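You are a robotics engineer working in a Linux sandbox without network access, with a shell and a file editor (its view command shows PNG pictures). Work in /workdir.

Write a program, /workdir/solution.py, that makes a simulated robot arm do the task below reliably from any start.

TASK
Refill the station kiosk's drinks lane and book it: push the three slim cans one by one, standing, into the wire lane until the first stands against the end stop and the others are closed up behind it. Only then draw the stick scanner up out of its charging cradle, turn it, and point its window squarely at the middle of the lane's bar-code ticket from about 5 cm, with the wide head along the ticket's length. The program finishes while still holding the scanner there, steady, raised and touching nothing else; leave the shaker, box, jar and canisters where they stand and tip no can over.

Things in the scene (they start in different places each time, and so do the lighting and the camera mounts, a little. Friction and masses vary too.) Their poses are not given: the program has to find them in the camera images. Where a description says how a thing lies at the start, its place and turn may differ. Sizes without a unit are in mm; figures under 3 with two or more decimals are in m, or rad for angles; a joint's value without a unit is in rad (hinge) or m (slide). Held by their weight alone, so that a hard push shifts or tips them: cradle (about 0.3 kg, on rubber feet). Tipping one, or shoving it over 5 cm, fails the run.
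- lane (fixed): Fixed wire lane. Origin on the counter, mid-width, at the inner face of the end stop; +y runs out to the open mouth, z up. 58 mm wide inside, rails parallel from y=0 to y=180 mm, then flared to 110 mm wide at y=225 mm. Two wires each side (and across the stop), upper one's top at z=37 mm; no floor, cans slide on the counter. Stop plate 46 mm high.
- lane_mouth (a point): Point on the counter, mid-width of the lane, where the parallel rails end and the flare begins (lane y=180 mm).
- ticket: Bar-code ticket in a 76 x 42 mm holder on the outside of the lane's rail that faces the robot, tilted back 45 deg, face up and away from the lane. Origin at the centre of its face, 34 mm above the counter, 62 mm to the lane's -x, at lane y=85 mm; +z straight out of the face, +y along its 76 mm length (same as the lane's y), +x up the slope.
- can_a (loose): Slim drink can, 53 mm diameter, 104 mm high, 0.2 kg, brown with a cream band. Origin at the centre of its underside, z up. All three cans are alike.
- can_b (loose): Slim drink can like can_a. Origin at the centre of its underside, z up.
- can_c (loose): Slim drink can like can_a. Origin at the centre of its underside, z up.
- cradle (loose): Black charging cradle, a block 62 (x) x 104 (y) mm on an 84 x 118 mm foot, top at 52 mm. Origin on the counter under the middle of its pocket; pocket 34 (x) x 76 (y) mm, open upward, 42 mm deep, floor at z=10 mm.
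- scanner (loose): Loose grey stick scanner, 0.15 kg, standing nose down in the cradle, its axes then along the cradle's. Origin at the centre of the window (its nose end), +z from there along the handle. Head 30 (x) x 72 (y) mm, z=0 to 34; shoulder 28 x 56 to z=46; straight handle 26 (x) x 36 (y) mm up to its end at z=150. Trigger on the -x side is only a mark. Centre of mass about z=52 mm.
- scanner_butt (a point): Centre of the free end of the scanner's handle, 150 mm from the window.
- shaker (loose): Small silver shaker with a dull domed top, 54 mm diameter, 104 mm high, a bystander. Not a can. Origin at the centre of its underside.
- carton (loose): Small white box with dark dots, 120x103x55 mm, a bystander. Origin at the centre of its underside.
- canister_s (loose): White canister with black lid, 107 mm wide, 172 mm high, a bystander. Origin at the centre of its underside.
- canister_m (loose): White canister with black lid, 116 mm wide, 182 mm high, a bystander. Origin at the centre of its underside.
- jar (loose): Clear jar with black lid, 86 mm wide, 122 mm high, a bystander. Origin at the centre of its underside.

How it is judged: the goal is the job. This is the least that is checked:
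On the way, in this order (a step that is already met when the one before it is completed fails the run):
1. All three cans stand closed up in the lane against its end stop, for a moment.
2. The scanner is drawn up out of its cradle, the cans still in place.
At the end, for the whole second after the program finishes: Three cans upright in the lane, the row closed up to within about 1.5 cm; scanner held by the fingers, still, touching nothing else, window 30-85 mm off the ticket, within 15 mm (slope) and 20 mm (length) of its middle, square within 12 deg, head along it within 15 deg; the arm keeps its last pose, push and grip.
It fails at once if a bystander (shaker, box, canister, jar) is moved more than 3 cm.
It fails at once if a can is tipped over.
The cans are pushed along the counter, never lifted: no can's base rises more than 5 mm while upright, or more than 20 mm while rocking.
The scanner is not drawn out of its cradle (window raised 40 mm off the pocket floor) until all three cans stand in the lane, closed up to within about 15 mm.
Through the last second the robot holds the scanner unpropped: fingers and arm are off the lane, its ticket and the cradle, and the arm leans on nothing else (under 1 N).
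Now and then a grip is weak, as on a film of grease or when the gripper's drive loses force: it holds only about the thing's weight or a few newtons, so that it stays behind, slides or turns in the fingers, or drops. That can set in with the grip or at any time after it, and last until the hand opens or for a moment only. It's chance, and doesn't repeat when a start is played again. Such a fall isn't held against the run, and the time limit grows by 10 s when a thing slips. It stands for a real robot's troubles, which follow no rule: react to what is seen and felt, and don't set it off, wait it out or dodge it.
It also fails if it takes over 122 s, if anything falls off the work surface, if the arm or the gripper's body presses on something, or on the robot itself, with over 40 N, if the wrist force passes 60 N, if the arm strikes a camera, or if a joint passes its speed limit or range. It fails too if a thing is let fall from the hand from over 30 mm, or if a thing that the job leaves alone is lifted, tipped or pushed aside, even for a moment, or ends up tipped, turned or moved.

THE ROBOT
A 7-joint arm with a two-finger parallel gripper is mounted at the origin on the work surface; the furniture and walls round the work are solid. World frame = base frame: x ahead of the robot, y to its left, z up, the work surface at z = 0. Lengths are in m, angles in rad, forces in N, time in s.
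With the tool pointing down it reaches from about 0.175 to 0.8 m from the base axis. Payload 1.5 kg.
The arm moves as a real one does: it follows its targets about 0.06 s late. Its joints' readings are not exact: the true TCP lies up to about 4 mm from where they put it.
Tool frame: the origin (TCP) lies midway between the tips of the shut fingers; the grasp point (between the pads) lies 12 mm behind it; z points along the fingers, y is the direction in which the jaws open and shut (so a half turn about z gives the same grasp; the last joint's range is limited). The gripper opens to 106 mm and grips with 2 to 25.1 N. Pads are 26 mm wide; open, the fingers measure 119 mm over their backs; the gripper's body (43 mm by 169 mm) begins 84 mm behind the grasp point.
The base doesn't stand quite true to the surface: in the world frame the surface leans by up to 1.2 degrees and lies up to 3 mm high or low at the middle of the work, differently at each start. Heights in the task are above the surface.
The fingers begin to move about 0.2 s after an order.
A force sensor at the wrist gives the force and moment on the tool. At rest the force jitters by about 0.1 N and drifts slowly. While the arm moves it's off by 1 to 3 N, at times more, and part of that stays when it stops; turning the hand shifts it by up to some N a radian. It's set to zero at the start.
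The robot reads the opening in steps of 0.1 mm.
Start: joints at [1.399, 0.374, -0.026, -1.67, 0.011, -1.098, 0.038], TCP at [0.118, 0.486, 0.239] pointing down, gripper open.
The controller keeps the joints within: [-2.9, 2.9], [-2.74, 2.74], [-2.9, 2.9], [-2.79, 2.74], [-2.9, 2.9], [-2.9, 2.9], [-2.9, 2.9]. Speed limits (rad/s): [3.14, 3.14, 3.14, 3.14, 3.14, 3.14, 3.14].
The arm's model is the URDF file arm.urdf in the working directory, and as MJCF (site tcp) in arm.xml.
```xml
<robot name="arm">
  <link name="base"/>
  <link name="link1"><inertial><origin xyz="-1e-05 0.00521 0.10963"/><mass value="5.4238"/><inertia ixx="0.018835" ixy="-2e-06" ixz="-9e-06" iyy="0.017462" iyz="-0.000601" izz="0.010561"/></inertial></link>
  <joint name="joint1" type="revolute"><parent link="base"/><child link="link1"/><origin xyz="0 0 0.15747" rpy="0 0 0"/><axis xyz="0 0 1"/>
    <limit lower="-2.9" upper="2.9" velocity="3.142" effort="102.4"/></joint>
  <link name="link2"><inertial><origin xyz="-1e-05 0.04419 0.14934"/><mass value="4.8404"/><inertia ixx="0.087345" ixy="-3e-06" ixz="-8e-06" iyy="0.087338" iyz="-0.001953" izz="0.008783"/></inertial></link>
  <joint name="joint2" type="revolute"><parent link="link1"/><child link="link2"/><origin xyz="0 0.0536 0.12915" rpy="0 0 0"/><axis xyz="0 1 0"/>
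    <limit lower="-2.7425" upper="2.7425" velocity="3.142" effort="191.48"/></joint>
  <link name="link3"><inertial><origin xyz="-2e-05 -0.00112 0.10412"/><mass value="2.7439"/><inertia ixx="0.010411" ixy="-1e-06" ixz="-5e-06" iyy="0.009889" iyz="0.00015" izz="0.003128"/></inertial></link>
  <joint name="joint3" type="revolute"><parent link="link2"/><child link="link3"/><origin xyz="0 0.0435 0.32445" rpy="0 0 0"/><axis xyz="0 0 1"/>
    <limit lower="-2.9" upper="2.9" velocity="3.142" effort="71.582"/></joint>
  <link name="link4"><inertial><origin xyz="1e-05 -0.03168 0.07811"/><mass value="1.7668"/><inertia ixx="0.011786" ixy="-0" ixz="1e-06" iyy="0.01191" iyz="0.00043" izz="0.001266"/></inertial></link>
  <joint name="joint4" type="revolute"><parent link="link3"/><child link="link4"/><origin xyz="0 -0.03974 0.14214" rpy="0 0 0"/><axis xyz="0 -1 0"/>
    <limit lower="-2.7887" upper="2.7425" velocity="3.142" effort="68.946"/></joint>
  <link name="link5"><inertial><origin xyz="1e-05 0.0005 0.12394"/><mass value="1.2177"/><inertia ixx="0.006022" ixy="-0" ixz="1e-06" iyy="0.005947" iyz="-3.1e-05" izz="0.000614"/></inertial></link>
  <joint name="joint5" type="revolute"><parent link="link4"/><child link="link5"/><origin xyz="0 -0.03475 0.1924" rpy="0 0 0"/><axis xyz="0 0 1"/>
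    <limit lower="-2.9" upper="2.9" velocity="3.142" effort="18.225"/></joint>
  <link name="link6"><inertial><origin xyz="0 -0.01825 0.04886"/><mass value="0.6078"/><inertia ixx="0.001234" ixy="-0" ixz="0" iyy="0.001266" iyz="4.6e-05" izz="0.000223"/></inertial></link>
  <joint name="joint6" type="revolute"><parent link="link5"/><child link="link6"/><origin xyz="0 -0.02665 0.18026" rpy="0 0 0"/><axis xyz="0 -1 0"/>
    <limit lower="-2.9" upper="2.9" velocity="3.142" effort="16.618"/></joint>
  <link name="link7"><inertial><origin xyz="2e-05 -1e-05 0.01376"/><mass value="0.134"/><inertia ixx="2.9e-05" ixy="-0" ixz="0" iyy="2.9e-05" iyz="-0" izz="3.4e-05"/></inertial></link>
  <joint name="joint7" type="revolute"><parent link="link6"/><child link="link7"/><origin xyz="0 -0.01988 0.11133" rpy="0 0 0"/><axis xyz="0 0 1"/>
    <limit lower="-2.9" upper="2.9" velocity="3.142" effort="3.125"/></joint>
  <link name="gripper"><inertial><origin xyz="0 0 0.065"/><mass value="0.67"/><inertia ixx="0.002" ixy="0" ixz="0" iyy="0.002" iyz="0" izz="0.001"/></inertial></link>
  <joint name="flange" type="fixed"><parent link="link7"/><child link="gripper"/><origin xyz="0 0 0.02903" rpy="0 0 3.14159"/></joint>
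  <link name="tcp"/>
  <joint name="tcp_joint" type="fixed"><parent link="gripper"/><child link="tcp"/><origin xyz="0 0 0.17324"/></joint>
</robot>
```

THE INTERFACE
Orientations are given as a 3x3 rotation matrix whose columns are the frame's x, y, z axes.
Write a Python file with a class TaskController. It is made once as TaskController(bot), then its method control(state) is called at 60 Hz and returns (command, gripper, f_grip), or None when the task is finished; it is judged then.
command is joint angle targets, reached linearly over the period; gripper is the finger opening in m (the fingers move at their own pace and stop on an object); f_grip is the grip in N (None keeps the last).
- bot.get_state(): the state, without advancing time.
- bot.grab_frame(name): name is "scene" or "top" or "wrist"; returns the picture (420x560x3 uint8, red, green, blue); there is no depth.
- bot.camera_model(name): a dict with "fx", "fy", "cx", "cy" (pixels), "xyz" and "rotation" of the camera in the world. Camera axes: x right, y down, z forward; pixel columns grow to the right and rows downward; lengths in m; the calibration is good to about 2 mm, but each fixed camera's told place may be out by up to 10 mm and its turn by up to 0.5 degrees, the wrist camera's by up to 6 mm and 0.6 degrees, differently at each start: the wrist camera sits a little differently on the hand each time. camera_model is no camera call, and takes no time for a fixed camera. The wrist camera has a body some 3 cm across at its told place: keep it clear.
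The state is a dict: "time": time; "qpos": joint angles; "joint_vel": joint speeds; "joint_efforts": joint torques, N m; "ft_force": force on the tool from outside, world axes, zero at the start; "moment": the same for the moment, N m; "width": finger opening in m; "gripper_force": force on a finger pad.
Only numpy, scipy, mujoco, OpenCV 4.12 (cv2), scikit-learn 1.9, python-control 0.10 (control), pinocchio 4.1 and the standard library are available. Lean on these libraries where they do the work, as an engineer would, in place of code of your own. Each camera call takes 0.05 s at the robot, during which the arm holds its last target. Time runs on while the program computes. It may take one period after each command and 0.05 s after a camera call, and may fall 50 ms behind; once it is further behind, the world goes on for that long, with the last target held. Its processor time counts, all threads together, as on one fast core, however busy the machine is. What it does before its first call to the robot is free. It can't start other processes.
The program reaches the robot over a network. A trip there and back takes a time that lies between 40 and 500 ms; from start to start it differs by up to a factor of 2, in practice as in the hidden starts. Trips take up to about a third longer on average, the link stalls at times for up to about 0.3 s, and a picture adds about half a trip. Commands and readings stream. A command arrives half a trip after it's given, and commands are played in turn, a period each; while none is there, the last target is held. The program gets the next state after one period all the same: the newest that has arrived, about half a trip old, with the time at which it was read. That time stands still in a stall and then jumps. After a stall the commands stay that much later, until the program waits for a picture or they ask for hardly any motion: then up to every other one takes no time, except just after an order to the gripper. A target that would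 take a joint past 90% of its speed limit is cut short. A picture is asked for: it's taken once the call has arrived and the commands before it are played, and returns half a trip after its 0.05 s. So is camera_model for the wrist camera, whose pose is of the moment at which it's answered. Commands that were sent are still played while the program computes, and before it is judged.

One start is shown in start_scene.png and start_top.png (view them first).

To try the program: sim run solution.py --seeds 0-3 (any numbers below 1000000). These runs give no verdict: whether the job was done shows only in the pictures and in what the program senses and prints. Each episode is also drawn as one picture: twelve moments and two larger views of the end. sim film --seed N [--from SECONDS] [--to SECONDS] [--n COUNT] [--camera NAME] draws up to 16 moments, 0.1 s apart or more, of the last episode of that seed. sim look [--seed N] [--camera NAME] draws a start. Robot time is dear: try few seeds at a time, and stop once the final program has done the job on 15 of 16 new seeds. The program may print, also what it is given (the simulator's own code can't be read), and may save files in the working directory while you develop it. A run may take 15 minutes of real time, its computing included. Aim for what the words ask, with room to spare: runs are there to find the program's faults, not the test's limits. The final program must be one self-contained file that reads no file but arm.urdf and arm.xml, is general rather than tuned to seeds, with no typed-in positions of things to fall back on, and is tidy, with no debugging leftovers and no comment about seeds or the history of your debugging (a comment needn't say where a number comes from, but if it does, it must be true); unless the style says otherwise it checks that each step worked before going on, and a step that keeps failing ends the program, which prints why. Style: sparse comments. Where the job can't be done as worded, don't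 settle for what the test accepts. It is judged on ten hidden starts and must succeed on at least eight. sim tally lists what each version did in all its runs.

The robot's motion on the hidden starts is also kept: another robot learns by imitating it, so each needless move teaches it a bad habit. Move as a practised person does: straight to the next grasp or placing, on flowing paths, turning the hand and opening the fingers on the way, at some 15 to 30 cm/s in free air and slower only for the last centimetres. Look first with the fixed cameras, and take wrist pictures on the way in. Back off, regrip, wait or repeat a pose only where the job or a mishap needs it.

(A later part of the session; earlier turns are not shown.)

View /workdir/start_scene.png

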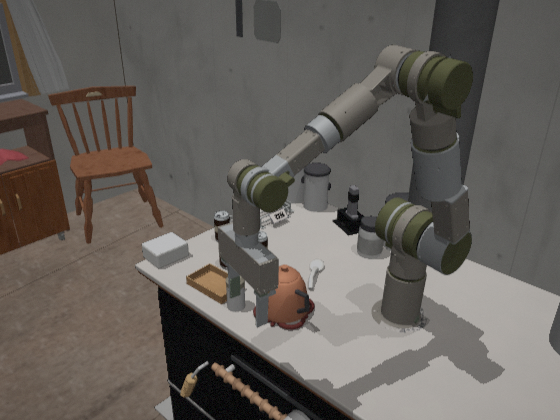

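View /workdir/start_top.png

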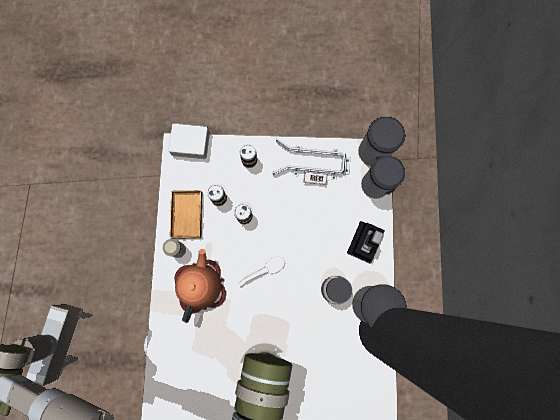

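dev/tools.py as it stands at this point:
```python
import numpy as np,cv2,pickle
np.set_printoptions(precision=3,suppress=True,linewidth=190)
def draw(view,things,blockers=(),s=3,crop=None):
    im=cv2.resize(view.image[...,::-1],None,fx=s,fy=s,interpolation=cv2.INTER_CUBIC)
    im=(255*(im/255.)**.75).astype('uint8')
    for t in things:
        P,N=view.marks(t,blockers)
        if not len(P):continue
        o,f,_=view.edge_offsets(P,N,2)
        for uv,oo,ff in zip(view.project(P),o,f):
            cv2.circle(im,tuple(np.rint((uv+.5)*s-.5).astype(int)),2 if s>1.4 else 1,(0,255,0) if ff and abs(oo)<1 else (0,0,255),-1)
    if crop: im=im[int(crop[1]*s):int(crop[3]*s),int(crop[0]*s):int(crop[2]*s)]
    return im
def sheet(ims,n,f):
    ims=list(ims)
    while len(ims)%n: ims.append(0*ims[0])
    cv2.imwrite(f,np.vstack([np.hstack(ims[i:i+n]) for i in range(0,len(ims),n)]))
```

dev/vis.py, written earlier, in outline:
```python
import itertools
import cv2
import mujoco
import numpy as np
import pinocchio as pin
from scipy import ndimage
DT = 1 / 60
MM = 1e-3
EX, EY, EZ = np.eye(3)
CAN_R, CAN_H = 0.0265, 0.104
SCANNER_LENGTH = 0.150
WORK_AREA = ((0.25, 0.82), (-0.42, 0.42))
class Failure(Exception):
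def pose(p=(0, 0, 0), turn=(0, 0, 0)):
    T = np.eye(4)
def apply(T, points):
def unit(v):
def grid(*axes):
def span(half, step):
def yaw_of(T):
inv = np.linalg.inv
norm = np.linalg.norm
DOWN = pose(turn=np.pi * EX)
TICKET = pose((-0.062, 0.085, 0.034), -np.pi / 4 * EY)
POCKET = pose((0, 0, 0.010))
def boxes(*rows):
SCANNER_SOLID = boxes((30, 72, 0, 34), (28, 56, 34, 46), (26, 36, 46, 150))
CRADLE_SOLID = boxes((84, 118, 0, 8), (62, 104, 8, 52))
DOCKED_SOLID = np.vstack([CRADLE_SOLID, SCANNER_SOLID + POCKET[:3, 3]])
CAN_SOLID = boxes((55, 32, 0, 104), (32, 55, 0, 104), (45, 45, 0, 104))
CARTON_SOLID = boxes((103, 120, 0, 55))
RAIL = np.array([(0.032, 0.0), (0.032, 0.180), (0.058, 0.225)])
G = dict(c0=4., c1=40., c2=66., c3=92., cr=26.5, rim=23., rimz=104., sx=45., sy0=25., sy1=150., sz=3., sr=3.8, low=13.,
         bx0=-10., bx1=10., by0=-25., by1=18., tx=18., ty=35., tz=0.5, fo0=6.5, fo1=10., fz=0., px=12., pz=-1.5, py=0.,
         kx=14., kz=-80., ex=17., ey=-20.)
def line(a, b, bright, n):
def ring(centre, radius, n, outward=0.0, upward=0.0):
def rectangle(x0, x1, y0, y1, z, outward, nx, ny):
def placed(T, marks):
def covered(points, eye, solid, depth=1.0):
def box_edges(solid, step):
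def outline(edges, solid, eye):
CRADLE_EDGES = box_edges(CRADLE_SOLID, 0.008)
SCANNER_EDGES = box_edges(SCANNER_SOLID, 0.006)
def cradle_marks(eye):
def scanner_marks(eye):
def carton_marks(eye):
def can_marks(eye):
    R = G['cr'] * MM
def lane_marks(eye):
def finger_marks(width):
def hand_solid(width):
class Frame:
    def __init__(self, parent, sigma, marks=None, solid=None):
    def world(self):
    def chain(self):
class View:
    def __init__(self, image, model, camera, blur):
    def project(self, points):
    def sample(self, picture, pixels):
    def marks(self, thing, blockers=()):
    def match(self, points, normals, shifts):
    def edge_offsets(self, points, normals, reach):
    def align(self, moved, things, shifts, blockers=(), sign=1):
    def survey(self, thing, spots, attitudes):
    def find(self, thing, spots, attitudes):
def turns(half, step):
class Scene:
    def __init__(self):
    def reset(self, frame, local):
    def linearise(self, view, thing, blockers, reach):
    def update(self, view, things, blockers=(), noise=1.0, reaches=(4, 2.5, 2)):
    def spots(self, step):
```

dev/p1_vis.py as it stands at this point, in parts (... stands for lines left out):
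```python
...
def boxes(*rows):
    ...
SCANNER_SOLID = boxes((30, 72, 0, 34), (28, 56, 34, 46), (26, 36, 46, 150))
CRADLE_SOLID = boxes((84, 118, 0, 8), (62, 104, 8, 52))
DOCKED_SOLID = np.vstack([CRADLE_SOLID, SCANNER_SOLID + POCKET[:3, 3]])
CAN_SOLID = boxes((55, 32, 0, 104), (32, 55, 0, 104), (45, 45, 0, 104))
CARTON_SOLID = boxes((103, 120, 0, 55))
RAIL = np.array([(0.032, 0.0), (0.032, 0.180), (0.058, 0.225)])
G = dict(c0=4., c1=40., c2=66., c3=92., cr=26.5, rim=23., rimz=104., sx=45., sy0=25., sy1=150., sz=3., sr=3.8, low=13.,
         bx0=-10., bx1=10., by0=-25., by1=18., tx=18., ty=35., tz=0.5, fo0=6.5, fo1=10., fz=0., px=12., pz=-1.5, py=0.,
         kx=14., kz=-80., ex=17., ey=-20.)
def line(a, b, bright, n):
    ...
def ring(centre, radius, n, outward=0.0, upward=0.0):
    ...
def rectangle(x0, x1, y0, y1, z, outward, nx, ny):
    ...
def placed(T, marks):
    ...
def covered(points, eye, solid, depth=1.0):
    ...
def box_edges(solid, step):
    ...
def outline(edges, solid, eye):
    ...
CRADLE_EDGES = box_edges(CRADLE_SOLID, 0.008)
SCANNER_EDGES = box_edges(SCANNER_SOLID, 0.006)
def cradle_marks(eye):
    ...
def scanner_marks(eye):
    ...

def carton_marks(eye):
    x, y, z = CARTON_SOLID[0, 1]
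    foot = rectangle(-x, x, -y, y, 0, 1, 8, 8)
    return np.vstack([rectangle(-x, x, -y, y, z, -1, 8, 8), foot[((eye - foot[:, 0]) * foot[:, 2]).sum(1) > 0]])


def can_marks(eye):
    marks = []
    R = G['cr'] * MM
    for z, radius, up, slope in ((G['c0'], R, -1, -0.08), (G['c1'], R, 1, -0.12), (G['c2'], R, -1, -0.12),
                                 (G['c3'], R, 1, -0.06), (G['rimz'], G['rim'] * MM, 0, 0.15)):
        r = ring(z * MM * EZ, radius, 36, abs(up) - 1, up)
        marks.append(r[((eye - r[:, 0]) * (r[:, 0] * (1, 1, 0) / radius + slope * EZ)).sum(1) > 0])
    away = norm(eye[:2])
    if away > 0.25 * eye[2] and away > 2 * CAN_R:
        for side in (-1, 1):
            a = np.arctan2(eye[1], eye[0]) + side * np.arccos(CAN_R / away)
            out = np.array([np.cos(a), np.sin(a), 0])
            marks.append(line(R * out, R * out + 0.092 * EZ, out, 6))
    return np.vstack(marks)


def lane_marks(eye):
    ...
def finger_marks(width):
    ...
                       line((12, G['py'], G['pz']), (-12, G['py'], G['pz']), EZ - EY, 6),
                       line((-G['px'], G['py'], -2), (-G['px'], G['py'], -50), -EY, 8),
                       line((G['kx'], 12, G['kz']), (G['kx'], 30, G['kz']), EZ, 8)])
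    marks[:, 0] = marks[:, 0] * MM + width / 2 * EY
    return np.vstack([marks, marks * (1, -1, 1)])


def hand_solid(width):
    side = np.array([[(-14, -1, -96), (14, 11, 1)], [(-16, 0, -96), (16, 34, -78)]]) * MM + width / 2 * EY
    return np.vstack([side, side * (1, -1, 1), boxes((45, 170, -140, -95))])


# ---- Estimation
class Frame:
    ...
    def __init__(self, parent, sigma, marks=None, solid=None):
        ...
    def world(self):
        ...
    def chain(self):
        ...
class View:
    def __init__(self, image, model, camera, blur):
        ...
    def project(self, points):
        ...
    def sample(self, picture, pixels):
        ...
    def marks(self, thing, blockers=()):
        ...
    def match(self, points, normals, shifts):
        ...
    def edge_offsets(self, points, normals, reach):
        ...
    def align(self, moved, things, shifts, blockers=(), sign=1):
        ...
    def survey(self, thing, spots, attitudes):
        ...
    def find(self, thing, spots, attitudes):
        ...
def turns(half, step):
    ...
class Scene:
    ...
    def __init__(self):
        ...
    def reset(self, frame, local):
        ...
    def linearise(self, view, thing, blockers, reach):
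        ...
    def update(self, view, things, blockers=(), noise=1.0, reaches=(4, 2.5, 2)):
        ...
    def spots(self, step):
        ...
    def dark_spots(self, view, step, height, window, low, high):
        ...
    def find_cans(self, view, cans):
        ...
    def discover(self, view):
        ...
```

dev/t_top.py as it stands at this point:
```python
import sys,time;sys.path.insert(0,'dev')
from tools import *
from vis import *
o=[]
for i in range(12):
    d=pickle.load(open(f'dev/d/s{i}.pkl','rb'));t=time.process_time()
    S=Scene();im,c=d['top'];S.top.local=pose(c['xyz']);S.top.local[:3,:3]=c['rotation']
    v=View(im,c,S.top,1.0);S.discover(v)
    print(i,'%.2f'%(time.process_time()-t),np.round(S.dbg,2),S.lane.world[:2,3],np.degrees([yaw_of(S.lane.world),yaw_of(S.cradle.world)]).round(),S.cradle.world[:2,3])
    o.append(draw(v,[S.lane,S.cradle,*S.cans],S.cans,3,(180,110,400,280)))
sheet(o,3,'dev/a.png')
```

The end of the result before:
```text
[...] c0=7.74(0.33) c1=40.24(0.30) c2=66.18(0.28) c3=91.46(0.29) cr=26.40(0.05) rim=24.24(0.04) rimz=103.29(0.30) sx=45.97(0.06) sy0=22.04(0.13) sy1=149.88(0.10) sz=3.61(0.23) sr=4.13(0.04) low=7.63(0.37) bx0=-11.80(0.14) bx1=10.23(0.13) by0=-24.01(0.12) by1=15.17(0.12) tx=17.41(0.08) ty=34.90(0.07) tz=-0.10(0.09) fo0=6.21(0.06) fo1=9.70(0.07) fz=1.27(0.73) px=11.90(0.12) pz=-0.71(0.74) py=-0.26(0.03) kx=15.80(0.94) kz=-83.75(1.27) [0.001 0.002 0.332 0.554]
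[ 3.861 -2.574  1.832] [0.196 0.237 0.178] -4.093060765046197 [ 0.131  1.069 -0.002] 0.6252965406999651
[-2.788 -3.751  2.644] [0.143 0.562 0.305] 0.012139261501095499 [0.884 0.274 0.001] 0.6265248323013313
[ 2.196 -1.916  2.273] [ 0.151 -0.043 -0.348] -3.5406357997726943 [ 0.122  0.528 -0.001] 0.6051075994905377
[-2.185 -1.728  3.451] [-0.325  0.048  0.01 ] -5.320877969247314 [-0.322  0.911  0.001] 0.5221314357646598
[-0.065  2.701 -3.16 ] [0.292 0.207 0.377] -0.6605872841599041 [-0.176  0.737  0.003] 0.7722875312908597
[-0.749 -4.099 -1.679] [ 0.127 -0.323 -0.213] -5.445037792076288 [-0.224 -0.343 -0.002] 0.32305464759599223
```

```bash
cd /workdir; mkdir -p dev/looks; for s in $(seq 100 179); do f=$(sim look --seed $s --camera top | awk '{print $2}'); mv $f dev/looks/$s.png; done; ls dev/looks | wc -l
python - <<'E'
import re
s=open('dev/p1_vis.py').read()
a=s.index("G = dict(");b=s.index("def line(")
s=s[:a].rstrip()+"\n\n\n"+s[b:]
a=s.index("def can_marks");b=s.index("def hand_solid")
s=s[:a]+'''CAN_RINGS = np.vstack([ring(z * MM * EZ, CAN_R, 36, upward=up) for z, up in ((8, -1), (40.5, 1), (66.5, -1), (92, 1))])
CAN_RIM = ring(CAN_H * EZ, 0.0242, 36, outward=-1)


def can_marks(eye):
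    def facing(marks, slope):
        return marks[((eye - marks[:, 0]) * (unit(marks[:, 0] * (1, 1, 0)) + slope * EZ)).sum(1) > 0]

    rings = CAN_RINGS
    if eye[2] > 1:  # the band is under a pixel wide from this far
        rings = rings[abs(rings[:, 0, 2] - CAN_H / 2) > 0.02]
    marks = [facing(rings, -0.06), facing(CAN_RIM, 0.1)]
    away = norm(eye[:2])
    if away > max(0.25 * eye[2], 2 * CAN_R):
        for side in (-1, 1):
            a = np.arctan2(eye[1], eye[0]) + side * np.arccos(CAN_R / away)
            out = np.array([np.cos(a), np.sin(a), 0])
            marks.append(line(CAN_R * out, CAN_R * out + 0.092 * EZ, out, 6))
    return np.vstack(marks)


SCREWS = np.vstack([ring((x, y, 0.0036), 0.0041, 10, outward=1) for x in (-0.046, 0.046) for y in (0.022, 0.150)])
BAR_CODE = placed(TICKET, rectangle(-0.0118, 0.0102, -0.024, 0.0152, 0, 1, 5, 12))
TICKET_FRAME = placed(TICKET, rectangle(-0.0174, 0.0174, -0.035, 0.035, 0, -1, 5, 8))


def lane_marks(eye):
    marks = [SCREWS, BAR_CODE, TICKET_FRAME]
    for side, (k, n) in itertools.product((-1, 1), ((0, 10), (1, 5))):
        a, b = np.c_[RAIL[k:k + 2] * (side, 1), (0, 0)]
        across = unit(np.array([b[1] - a[1], a[0] - b[0], 0]))
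        for out in (across, -across):
            off = (eye - a) @ out
            z = 0.011 if off > 0 else 0.034  # the wire that lies outermost in the picture
            edge = unit((eye[2] - z) * out - off * EZ)
            marks.append(line(a + z * EZ + 0.003 * edge, b + z * EZ + 0.003 * edge, edge, n))
    return np.vstack(marks)


def finger_marks(width):
    marks = np.vstack([line((13, 6.25, 0), (13, 9.65, -79), EY, 14),
                       line((13, 3.5, 0), (13, 6.5, 0), EZ, 4),
                       line((12, -0.27, -1.9), (-12, -0.27, -1.9), EZ - EY, 6),
                       line((-11.9, -0.27, -2), (-11.9, -0.27, -50), -EY, 8),
                       line((15.8, 12, -85.1), (15.8, 30, -85.1), EZ, 8)])
    marks[:, 0] = marks[:, 0] * MM + width / 2 * EY
    return np.vstack([marks, marks * (1, -1, 1)])


'''+s[b:]
open('dev/p1_vis.py','w').write(s)
E
cat >> dev/tools.py <<'E'
def starts():
    import glob
    from scipy.spatial.transform import Rotation as Rot
    for i in range(12): yield (i,*pickle.load(open(f'dev/d/s{i}.pkl','rb'))['top'])
    im0,c0=pickle.load(open('dev/d/s3.pkl','rb'))['top']
    def rays(im):
        h=cv2.cvtColor(im,cv2.COLOR_RGB2HSV);m=((h[...,1]>115)&(h[...,2]>90)).astype('uint8');m[:150]=0;m[350:]=0;m[:,260:]=0
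        n,l,st,c=cv2.connectedComponentsWithStats(m);k=np.argsort(-st[1:,4])[:2]+1;c=c[k];c=c[np.argsort(c[:,1])]
        r=np.c_[(c-(c0['cx'],c0['cy']))/c0['fx'],[1,1]];return r[:1]
    r0=rays(im0)
    for f in sorted(glob.glob('dev/looks/*.png')):
        im=cv2.imread(f)[...,::-1].copy();c=dict(c0);c['rotation']=c0['rotation']@Rot.align_vectors(r0,rays(im))[0].as_matrix()
        yield int(f[-7:-4]),im,c
E
cat > dev/t_top.py <<'E'
import sys,time;sys.path.insert(0,'dev')
from tools import *
from vis import *
o=[]
for i,im,c in starts():
    t=time.process_time()
    S=Scene();S.top.local=pose(c['xyz']);S.top.local[:3,:3]=c['rotation']
    v=View(im,c,S.top,1.0)
    try:S.discover(v)
    except Failure as e:print(e)
    print(i,'%.2f'%(time.process_time()-t),np.round(S.dbg,2)[:7],S.lane.world[:2,3],np.degrees([yaw_of(S.lane.world),yaw_of(S.cradle.world)]).round(),S.cradle.world[:2,3])
    a=draw(v,[S.lane,S.cradle,*S.cans],S.cans,1.2,(150,100,410,290));cv2.putText(a,str(i),(100,15),0,.5,(0,255,255));o.append(a)
sheet(o[12:54],6,'dev/a.png');sheet(o[54:],6,'dev/b.png')
E
cat dev/p0_head.py dev/p1_vis.py > dev/vis.py; OPENBLAS_NUM_THREADS=1 python dev/t_top.py
```

View /workdir/dev/a.png

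View /workdir/dev/b.png

```text
80
0 0.64 [0.54 0.88 0.76 0.7  0.63 0.45 0.96] [ 0.621 -0.23 ] [-7. 83.] [ 0.47  -0.266]
1 0.59 [0.5  0.89 0.72 0.63 0.61 0.51 0.88] [ 0.572 -0.191] [ 8. 80.] [ 0.468 -0.278]
2 0.62 [0.44 0.83 0.67 0.66 0.63 0.43 0.94] [ 0.646 -0.24 ] [-7. 77.] [ 0.435 -0.212]
3 0.53 [0.48 0.87 0.72 0.71 0.67 0.53 0.97] [ 0.569 -0.201] [ 2. 82.] [ 0.424 -0.232]
4 0.62 [0.45 0.88 0.67 0.63 0.61 0.48 0.99] [ 0.621 -0.261] [ -6. -88.] [ 0.447 -0.251]
5 0.64 [0.5  0.89 0.68 0.66 0.65 0.49 0.98] [ 0.658 -0.241] [ -2. -74.] [ 0.443 -0.235]
6 0.65 [0.36 0.87 0.62 0.61 0.59 0.49 0.91] [ 0.667 -0.177] [ -0. -83.] [ 0.459 -0.228]
7 0.86 [0.62 0.93 0.72 0.7  0.66 0.46 0.96] [ 0.681 -0.185] [ -4. -59.] [ 0.504 -0.176]
8 0.63 [0.48 0.93 0.69 0.69 0.66 0.48 0.97] [ 0.608 -0.199] [  5. -85.] [ 0.414 -0.269]
9 0.69 [0.36 0.84 0.68 0.68 0.65 0.57 0.81] [ 0.618 -0.241] [  5. -89.] [ 0.408 -0.249]
10 0.44 [0.47 0.82 0.68 0.67 0.64 0.38 0.98] [ 0.68  -0.177] [ -5. -67.] [ 0.435 -0.187]
11 0.51 [0.36 0.94 0.73 0.64 0.64 0.53 0.9 ] [ 0.62  -0.246] [ -7. -84.] [ 0.431 -0.252]
100 0.46 [0.36 0.88 0.68 0.64 0.63 0.51 0.86] [ 0.681 -0.267] [-8. 87.] [ 0.448 -0.319]
101 0.50 [0.54 0.82 0.75 0.71 0.71 0.51 0.97] [ 0.659 -0.193] [ 1. 78.] [ 0.408 -0.226]
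102 0.51 [0.38 0.88 0.68 0.62 0.6  0.52 0.81] [ 0.652 -0.194] [ -1. -73.] [ 0.525 -0.215]
103 0.51 [0.49 0.89 0.7  0.67 0.66 0.48 0.98] [ 0.646 -0.264] [  6. -88.] [ 0.424 -0.299]
104 0.56 [0.52 0.89 0.73 0.69 0.67 0.44 0.91] [ 0.626 -0.243] [ -5. -86.] [ 0.402 -0.227]
105 0.58 [0.51 0.92 0.67 0.67 0.61 0.5  1.  ] [ 0.605 -0.237] [  2. -82.] [ 0.482 -0.279]
106 0.60 [0.4  0.88 0.65 0.62 0.48 0.41 0.94] [ 0.656 -0.252] [ -3. -84.] [ 0.38  -0.215]
107 0.75 [0.3  0.9  0.68 0.67 0.59 0.56 0.84] [ 0.69  -0.204] [  6. -78.] [ 0.455 -0.296]
108 0.61 [0.58 0.92 0.76 0.76 0.72 0.49 0.97] [ 0.623 -0.286] [ -4. -75.] [ 0.461 -0.248]
109 0.56 [0.55 0.81 0.77 0.76 0.71 0.44 0.99] [ 0.646 -0.188] [-4. 89.] [ 0.381 -0.245]
110 0.55 [0.36 0.88 0.71 0.69 0.61 0.45 0.96] [ 0.655 -0.202] [-2. 88.] [ 0.384 -0.214]
111 0.56 [0.36 0.91 0.66 0.56 0.46 0.41 0.78] [ 0.615 -0.247] [ 0. 73.] [ 0.441 -0.257]
112 0.59 [0.52 0.89 0.7  0.65 0.64 0.4  0.99] [ 0.634 -0.192] [ -7. -81.] [ 0.406 -0.215]
113 0.56 [0.49 0.82 0.66 0.65 0.62 0.48 0.99] [ 0.62  -0.266] [  0. -78.] [ 0.439 -0.263]
114 0.73 [0.44 0.91 0.69 0.68 0.64 0.48 0.94] [ 0.65  -0.255] [ 3. 84.] [ 0.443 -0.243]
115 0.91 [0.48 0.9  0.68 0.66 0.5  0.49 0.96] [ 0.579 -0.211] [ 6. 88.] [ 0.365 -0.266]
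116 0.59 [0.42 0.87 0.71 0.69 0.64 0.42 0.98] [ 0.631 -0.244] [ 6. 71.] [ 0.467 -0.244]
117 0.60 [0.3  0.89 0.6  0.54 0.5  0.5  0.81] [ 0.595 -0.261] [-4. 62.] [ 0.386 -0.288]
118 0.77 [0.51 0.88 0.75 0.7  0.69 0.46 0.99] [ 0.631 -0.163] [ -6. -79.] [ 0.439 -0.198]
119 0.69 [0.51 0.91 0.7  0.66 0.65 0.48 0.95] [ 0.683 -0.242] [ -4. -73.] [ 0.454 -0.349]
120 0.75 [0.54 0.9  0.71 0.65 0.64 0.59 0.97] [ 0.667 -0.246] [  3. -82.] [ 0.399 -0.31 ]
121 0.55 [0.47 0.79 0.71 0.66 0.65 0.47 0.96] [ 0.65  -0.258] [ 1. 66.] [ 0.473 -0.295]
cannot find all the cans
122 0.54 [0.17 0.88 0.39 0.38] [0.381 0.157] [ 4. 72.] [ 0.43  -0.248]
123 0.65 [0.37 0.87 0.75 0.68 0.63 0.52 0.89] [ 0.56  -0.227] [-6. 89.] [ 0.449 -0.302]
124 0.74 [0.53 0.91 0.7  0.7  0.68 0.49 0.95] [ 0.662 -0.181] [ 5. 74.] [ 0.442 -0.259]
125 0.58 [0.44 0.79 0.65 0.64 0.62 0.49 0.95] [ 0.655 -0.233] [ -6. -78.] [ 0.468 -0.282]
126 0.66 [0.53 0.95 0.71 0.69 0.64 0.43 0.96] [ 0.611 -0.233] [  8. -82.] [ 0.426 -0.287]
127 0.52 [0.4  0.88 0.68 0.68 0.63 0.39 0.94] [ 0.623 -0.246] [  6. -72.] [ 0.424 -0.217]
128 0.55 [0.48 0.86 0.78 0.76 0.65 0.5  0.99] [ 0.673 -0.182] [-1. 65.] [ 0.424 -0.335]
129 0.64 [0.38 0.94 0.72 0.71 0.68 0.46 0.84] [ 0.607 -0.235] [  5. -85.] [ 0.45  -0.259]
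130 0.70 [0.54 0.93 0.76 0.72 0.71 0.48 0.98] [ 0.602 -0.241] [  0. -85.] [ 0.395 -0.276]
131 0.72 [0.33 0.87 0.69 0.64 0.59 0.53 0.84] [ 0.64  -0.217] [-7. 75.] [ 0.419 -0.27 ]
132 0.56 [0.38 0.85 0.74 0.66 0.64 0.44 0.89] [ 0.611 -0.226] [ 4. 68.] [ 0.445 -0.295]
133 0.50 [0.39 0.87 0.67 0.64 0.64 0.52 0.89] [ 0.619 -0.267] [ 1. 89.] [ 0.435 -0.3  ]
134 0.52 [0.16 0.81 0.74 0.43 0.39 0.39 0.35] [0.363 0.077] [-13. -80.] [ 0.411 -0.208]
135 0.54 [0.42 0.9  0.72 0.62 0.61 0.4  0.97] [ 0.612 -0.244] [ 6. 86.] [ 0.432 -0.3  ]
136 0.72 [0.49 0.89 0.66 0.65 0.6  0.48 0.98] [ 0.578 -0.208] [-4. 71.] [ 0.378 -0.225]
137 0.80 [0.53 0.92 0.73 0.71 0.68 0.49 0.99] [ 0.619 -0.265] [ 3. 84.] [ 0.46  -0.329]
cannot find all the cans
138 0.42 [0.17 0.83 0.43 0.37] [0.623 0.069] [-12. -84.] [ 0.494 -0.244]
139 0.54 [0.43 0.86 0.8  0.67 0.63 0.47 0.96] [ 0.623 -0.244] [ -9. -88.] [ 0.456 -0.218]
140 0.57 [0.38 0.87 0.77 0.71 0.7  0.46 0.95] [ 0.58  -0.268] [-6. 68.] [ 0.433 -0.285]
141 0.54 [0.31 0.83 0.76 0.69 0.69 0.46 0.91] [ 0.587 -0.231] [-6. 84.] [ 0.424 -0.23 ]
142 0.51 [0.38 0.84 0.7  0.68 0.68 0.52 0.94] [ 0.588 -0.233] [ 6. 89.] [ 0.382 -0.251]
143 0.49 [0.35 0.89 0.7  0.69 0.68 0.39 0.93] [ 0.576 -0.25 ] [ 3. 74.] [ 0.395 -0.236]
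144 0.53 [0.45 0.83 0.62 0.6  0.6  0.49 0.91] [ 0.71  -0.221] [ -6. -79.] [ 0.46  -0.252]
145 0.72 [0.46 0.92 0.69 0.69 0.68 0.5  0.96] [ 0.646 -0.248] [-6. 71.] [ 0.396 -0.238]
146 0.66 [0.28 0.8  0.65 0.63 0.62 0.54 0.86] [ 0.609 -0.226] [ -2. -76.] [ 0.439 -0.223]
147 0.60 [0.51 0.88 0.79 0.76 0.75 0.47 0.97] [ 0.619 -0.224] [  2. -63.] [ 0.462 -0.201]
148 0.58 [0.34 0.86 0.69 0.68 0.67 0.47 0.88] [ 0.565 -0.233] [ 3. 76.] [ 0.435 -0.323]
149 0.59 [0.49 0.92 0.73 0.71 0.69 0.46 0.98] [ 0.568 -0.202] [ 2. 70.] [ 0.437 -0.222]
150 0.71 [0.49 0.86 0.69 0.69 0.68 0.46 0.99] [ 0.649 -0.216] [ -3. -82.] [ 0.484 -0.24 ]
151 0.55 [0.18 0.79 0.52 0.51 0.48 0.45 0.5 ] [ 0.817 -0.28 ] [  3. -73.] [ 0.557 -0.174]
152 0.55 [0.41 0.85 0.71 0.69 0.64 0.5  0.98] [ 0.599 -0.234] [-1. 88.] [ 0.454 -0.254]
153 0.50 [0.42 0.87 0.69 0.68 0.59 0.53 0.94] [ 0.662 -0.252] [  5. -81.] [ 0.4   -0.321]
154 0.51 [0.16 0.89 0.36 0.33 0.31 0.3  0.32] [0.358 0.078] [-13. -83.] [ 0.417 -0.219]
155 0.83 [0.45 0.9  0.7  0.69 0.66 0.55 0.99] [ 0.624 -0.178] [  1. -86.] [ 0.455 -0.242]
156 0.51 [0.38 0.93 0.66 0.63 0.55 0.36 0.86] [ 0.595 -0.23 ] [ -8. -85.] [ 0.427 -0.29 ]
157 0.60 [0.47 0.94 0.68 0.67 0.63 0.44 0.91] [ 0.593 -0.188] [ -5. -71.] [ 0.475 -0.257]
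158 0.58 [0.48 0.84 0.59 0.57 0.55 0.52 0.94] [ 0.741 -0.218] [ -2. -85.] [ 0.541 -0.183]
159 0.71 [0.51 0.89 0.71 0.7  0.68 0.43 0.99] [ 0.64  -0.236] [-2. 72.] [ 0.402 -0.221]
160 0.67 [0.39 0.87 0.68 0.64 0.58 0.49 0.92] [ 0.591 -0.297] [ 2. 73.] [ 0.439 -0.29 ]
161 0.69 [0.39 0.85 0.71 0.68 0.68 0.52 0.82] [ 0.666 -0.17 ] [  1. -89.] [ 0.506 -0.234]
162 0.53 [0.42 0.83 0.68 0.62 0.6  0.46 0.92] [ 0.648 -0.212] [ 3. 77.] [ 0.417 -0.233]
163 0.55 [0.29 0.93 0.77 0.73 0.73 0.5  0.9 ] [ 0.688 -0.249] [ 5. 86.] [ 0.42  -0.235]
164 0.59 [0.31 0.85 0.76 0.76 0.67 0.45 0.85] [ 0.556 -0.255] [-7. 87.] [ 0.383 -0.24 ]
165 0.43 [0.46 0.86 0.69 0.64 0.6  0.42 0.94] [ 0.726 -0.247] [  6. -69.] [ 0.475 -0.304]
166 0.61 [0.42 0.9  0.73 0.72 0.65 0.52 0.82] [ 0.587 -0.212] [-5. 89.] [ 0.405 -0.313]
167 0.64 [0.39 0.84 0.67 0.67 0.66 0.56 0.8 ] [ 0.564 -0.183] [ -7. -90.] [ 0.429 -0.221]
168 0.64 [0.33 0.88 0.7  0.66 0.66 0.52 0.86] [ 0.596 -0.215] [  2. -76.] [ 0.44  -0.227]
169 0.62 [0.45 0.87 0.63 0.62 0.62 0.4  0.98] [ 0.604 -0.227] [ 3. 76.] [ 0.388 -0.247]
170 0.58 [0.41 0.88 0.74 0.69 0.66 0.49 0.95] [ 0.642 -0.264] [  6. -74.] [ 0.456 -0.273]
171 0.59 [0.28 0.88 0.63 0.62 0.6  0.47 0.89] [ 0.647 -0.205] [ -2. -73.] [ 0.465 -0.221]
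172 0.57 [0.54 0.85 0.56 0.53 0.52 0.45 0.92] [ 0.834 -0.194] [ -7. -84.] [ 0.642 -0.235]
173 0.46 [0.44 0.36 0.67 0.59 0.59 0.38 0.92] [ 0.603 -0.211] [ -1. -35.] [ 0.776 -0.419]
174 0.57 [0.49 0.78 0.69 0.65 0.63 0.48 0.94] [ 0.607 -0.244] [ -1. -81.] [ 0.39  -0.223]
175 0.70 [0.46 0.89 0.75 0.7  0.63 0.56 0.88] [ 0.665 -0.212] [ -5. -74.] [ 0.399 -0.227]
176 0.57 [0.42 0.89 0.73 0.68 0.67 0.57 0.97] [ 0.646 -0.216] [ 7. 70.] [ 0.464 -0.307]
177 0.38 [0.41 0.82 0.66 0.62 0.4  0.28 0.89] [ 0.566 -0.286] [-1. 67.] [ 0.414 -0.337]
178 0.64 [0.59 0.85 0.68 0.68 0.65 0.47 0.97] [ 0.6   -0.235] [  5. -79.] [ 0.402 -0.254]
179 0.53 [0.5  0.87 0.78 0.69 0.67 0.53 0.98] [ 0.635 -0.183] [-5. 75.] [ 0.451 -0.251]
```

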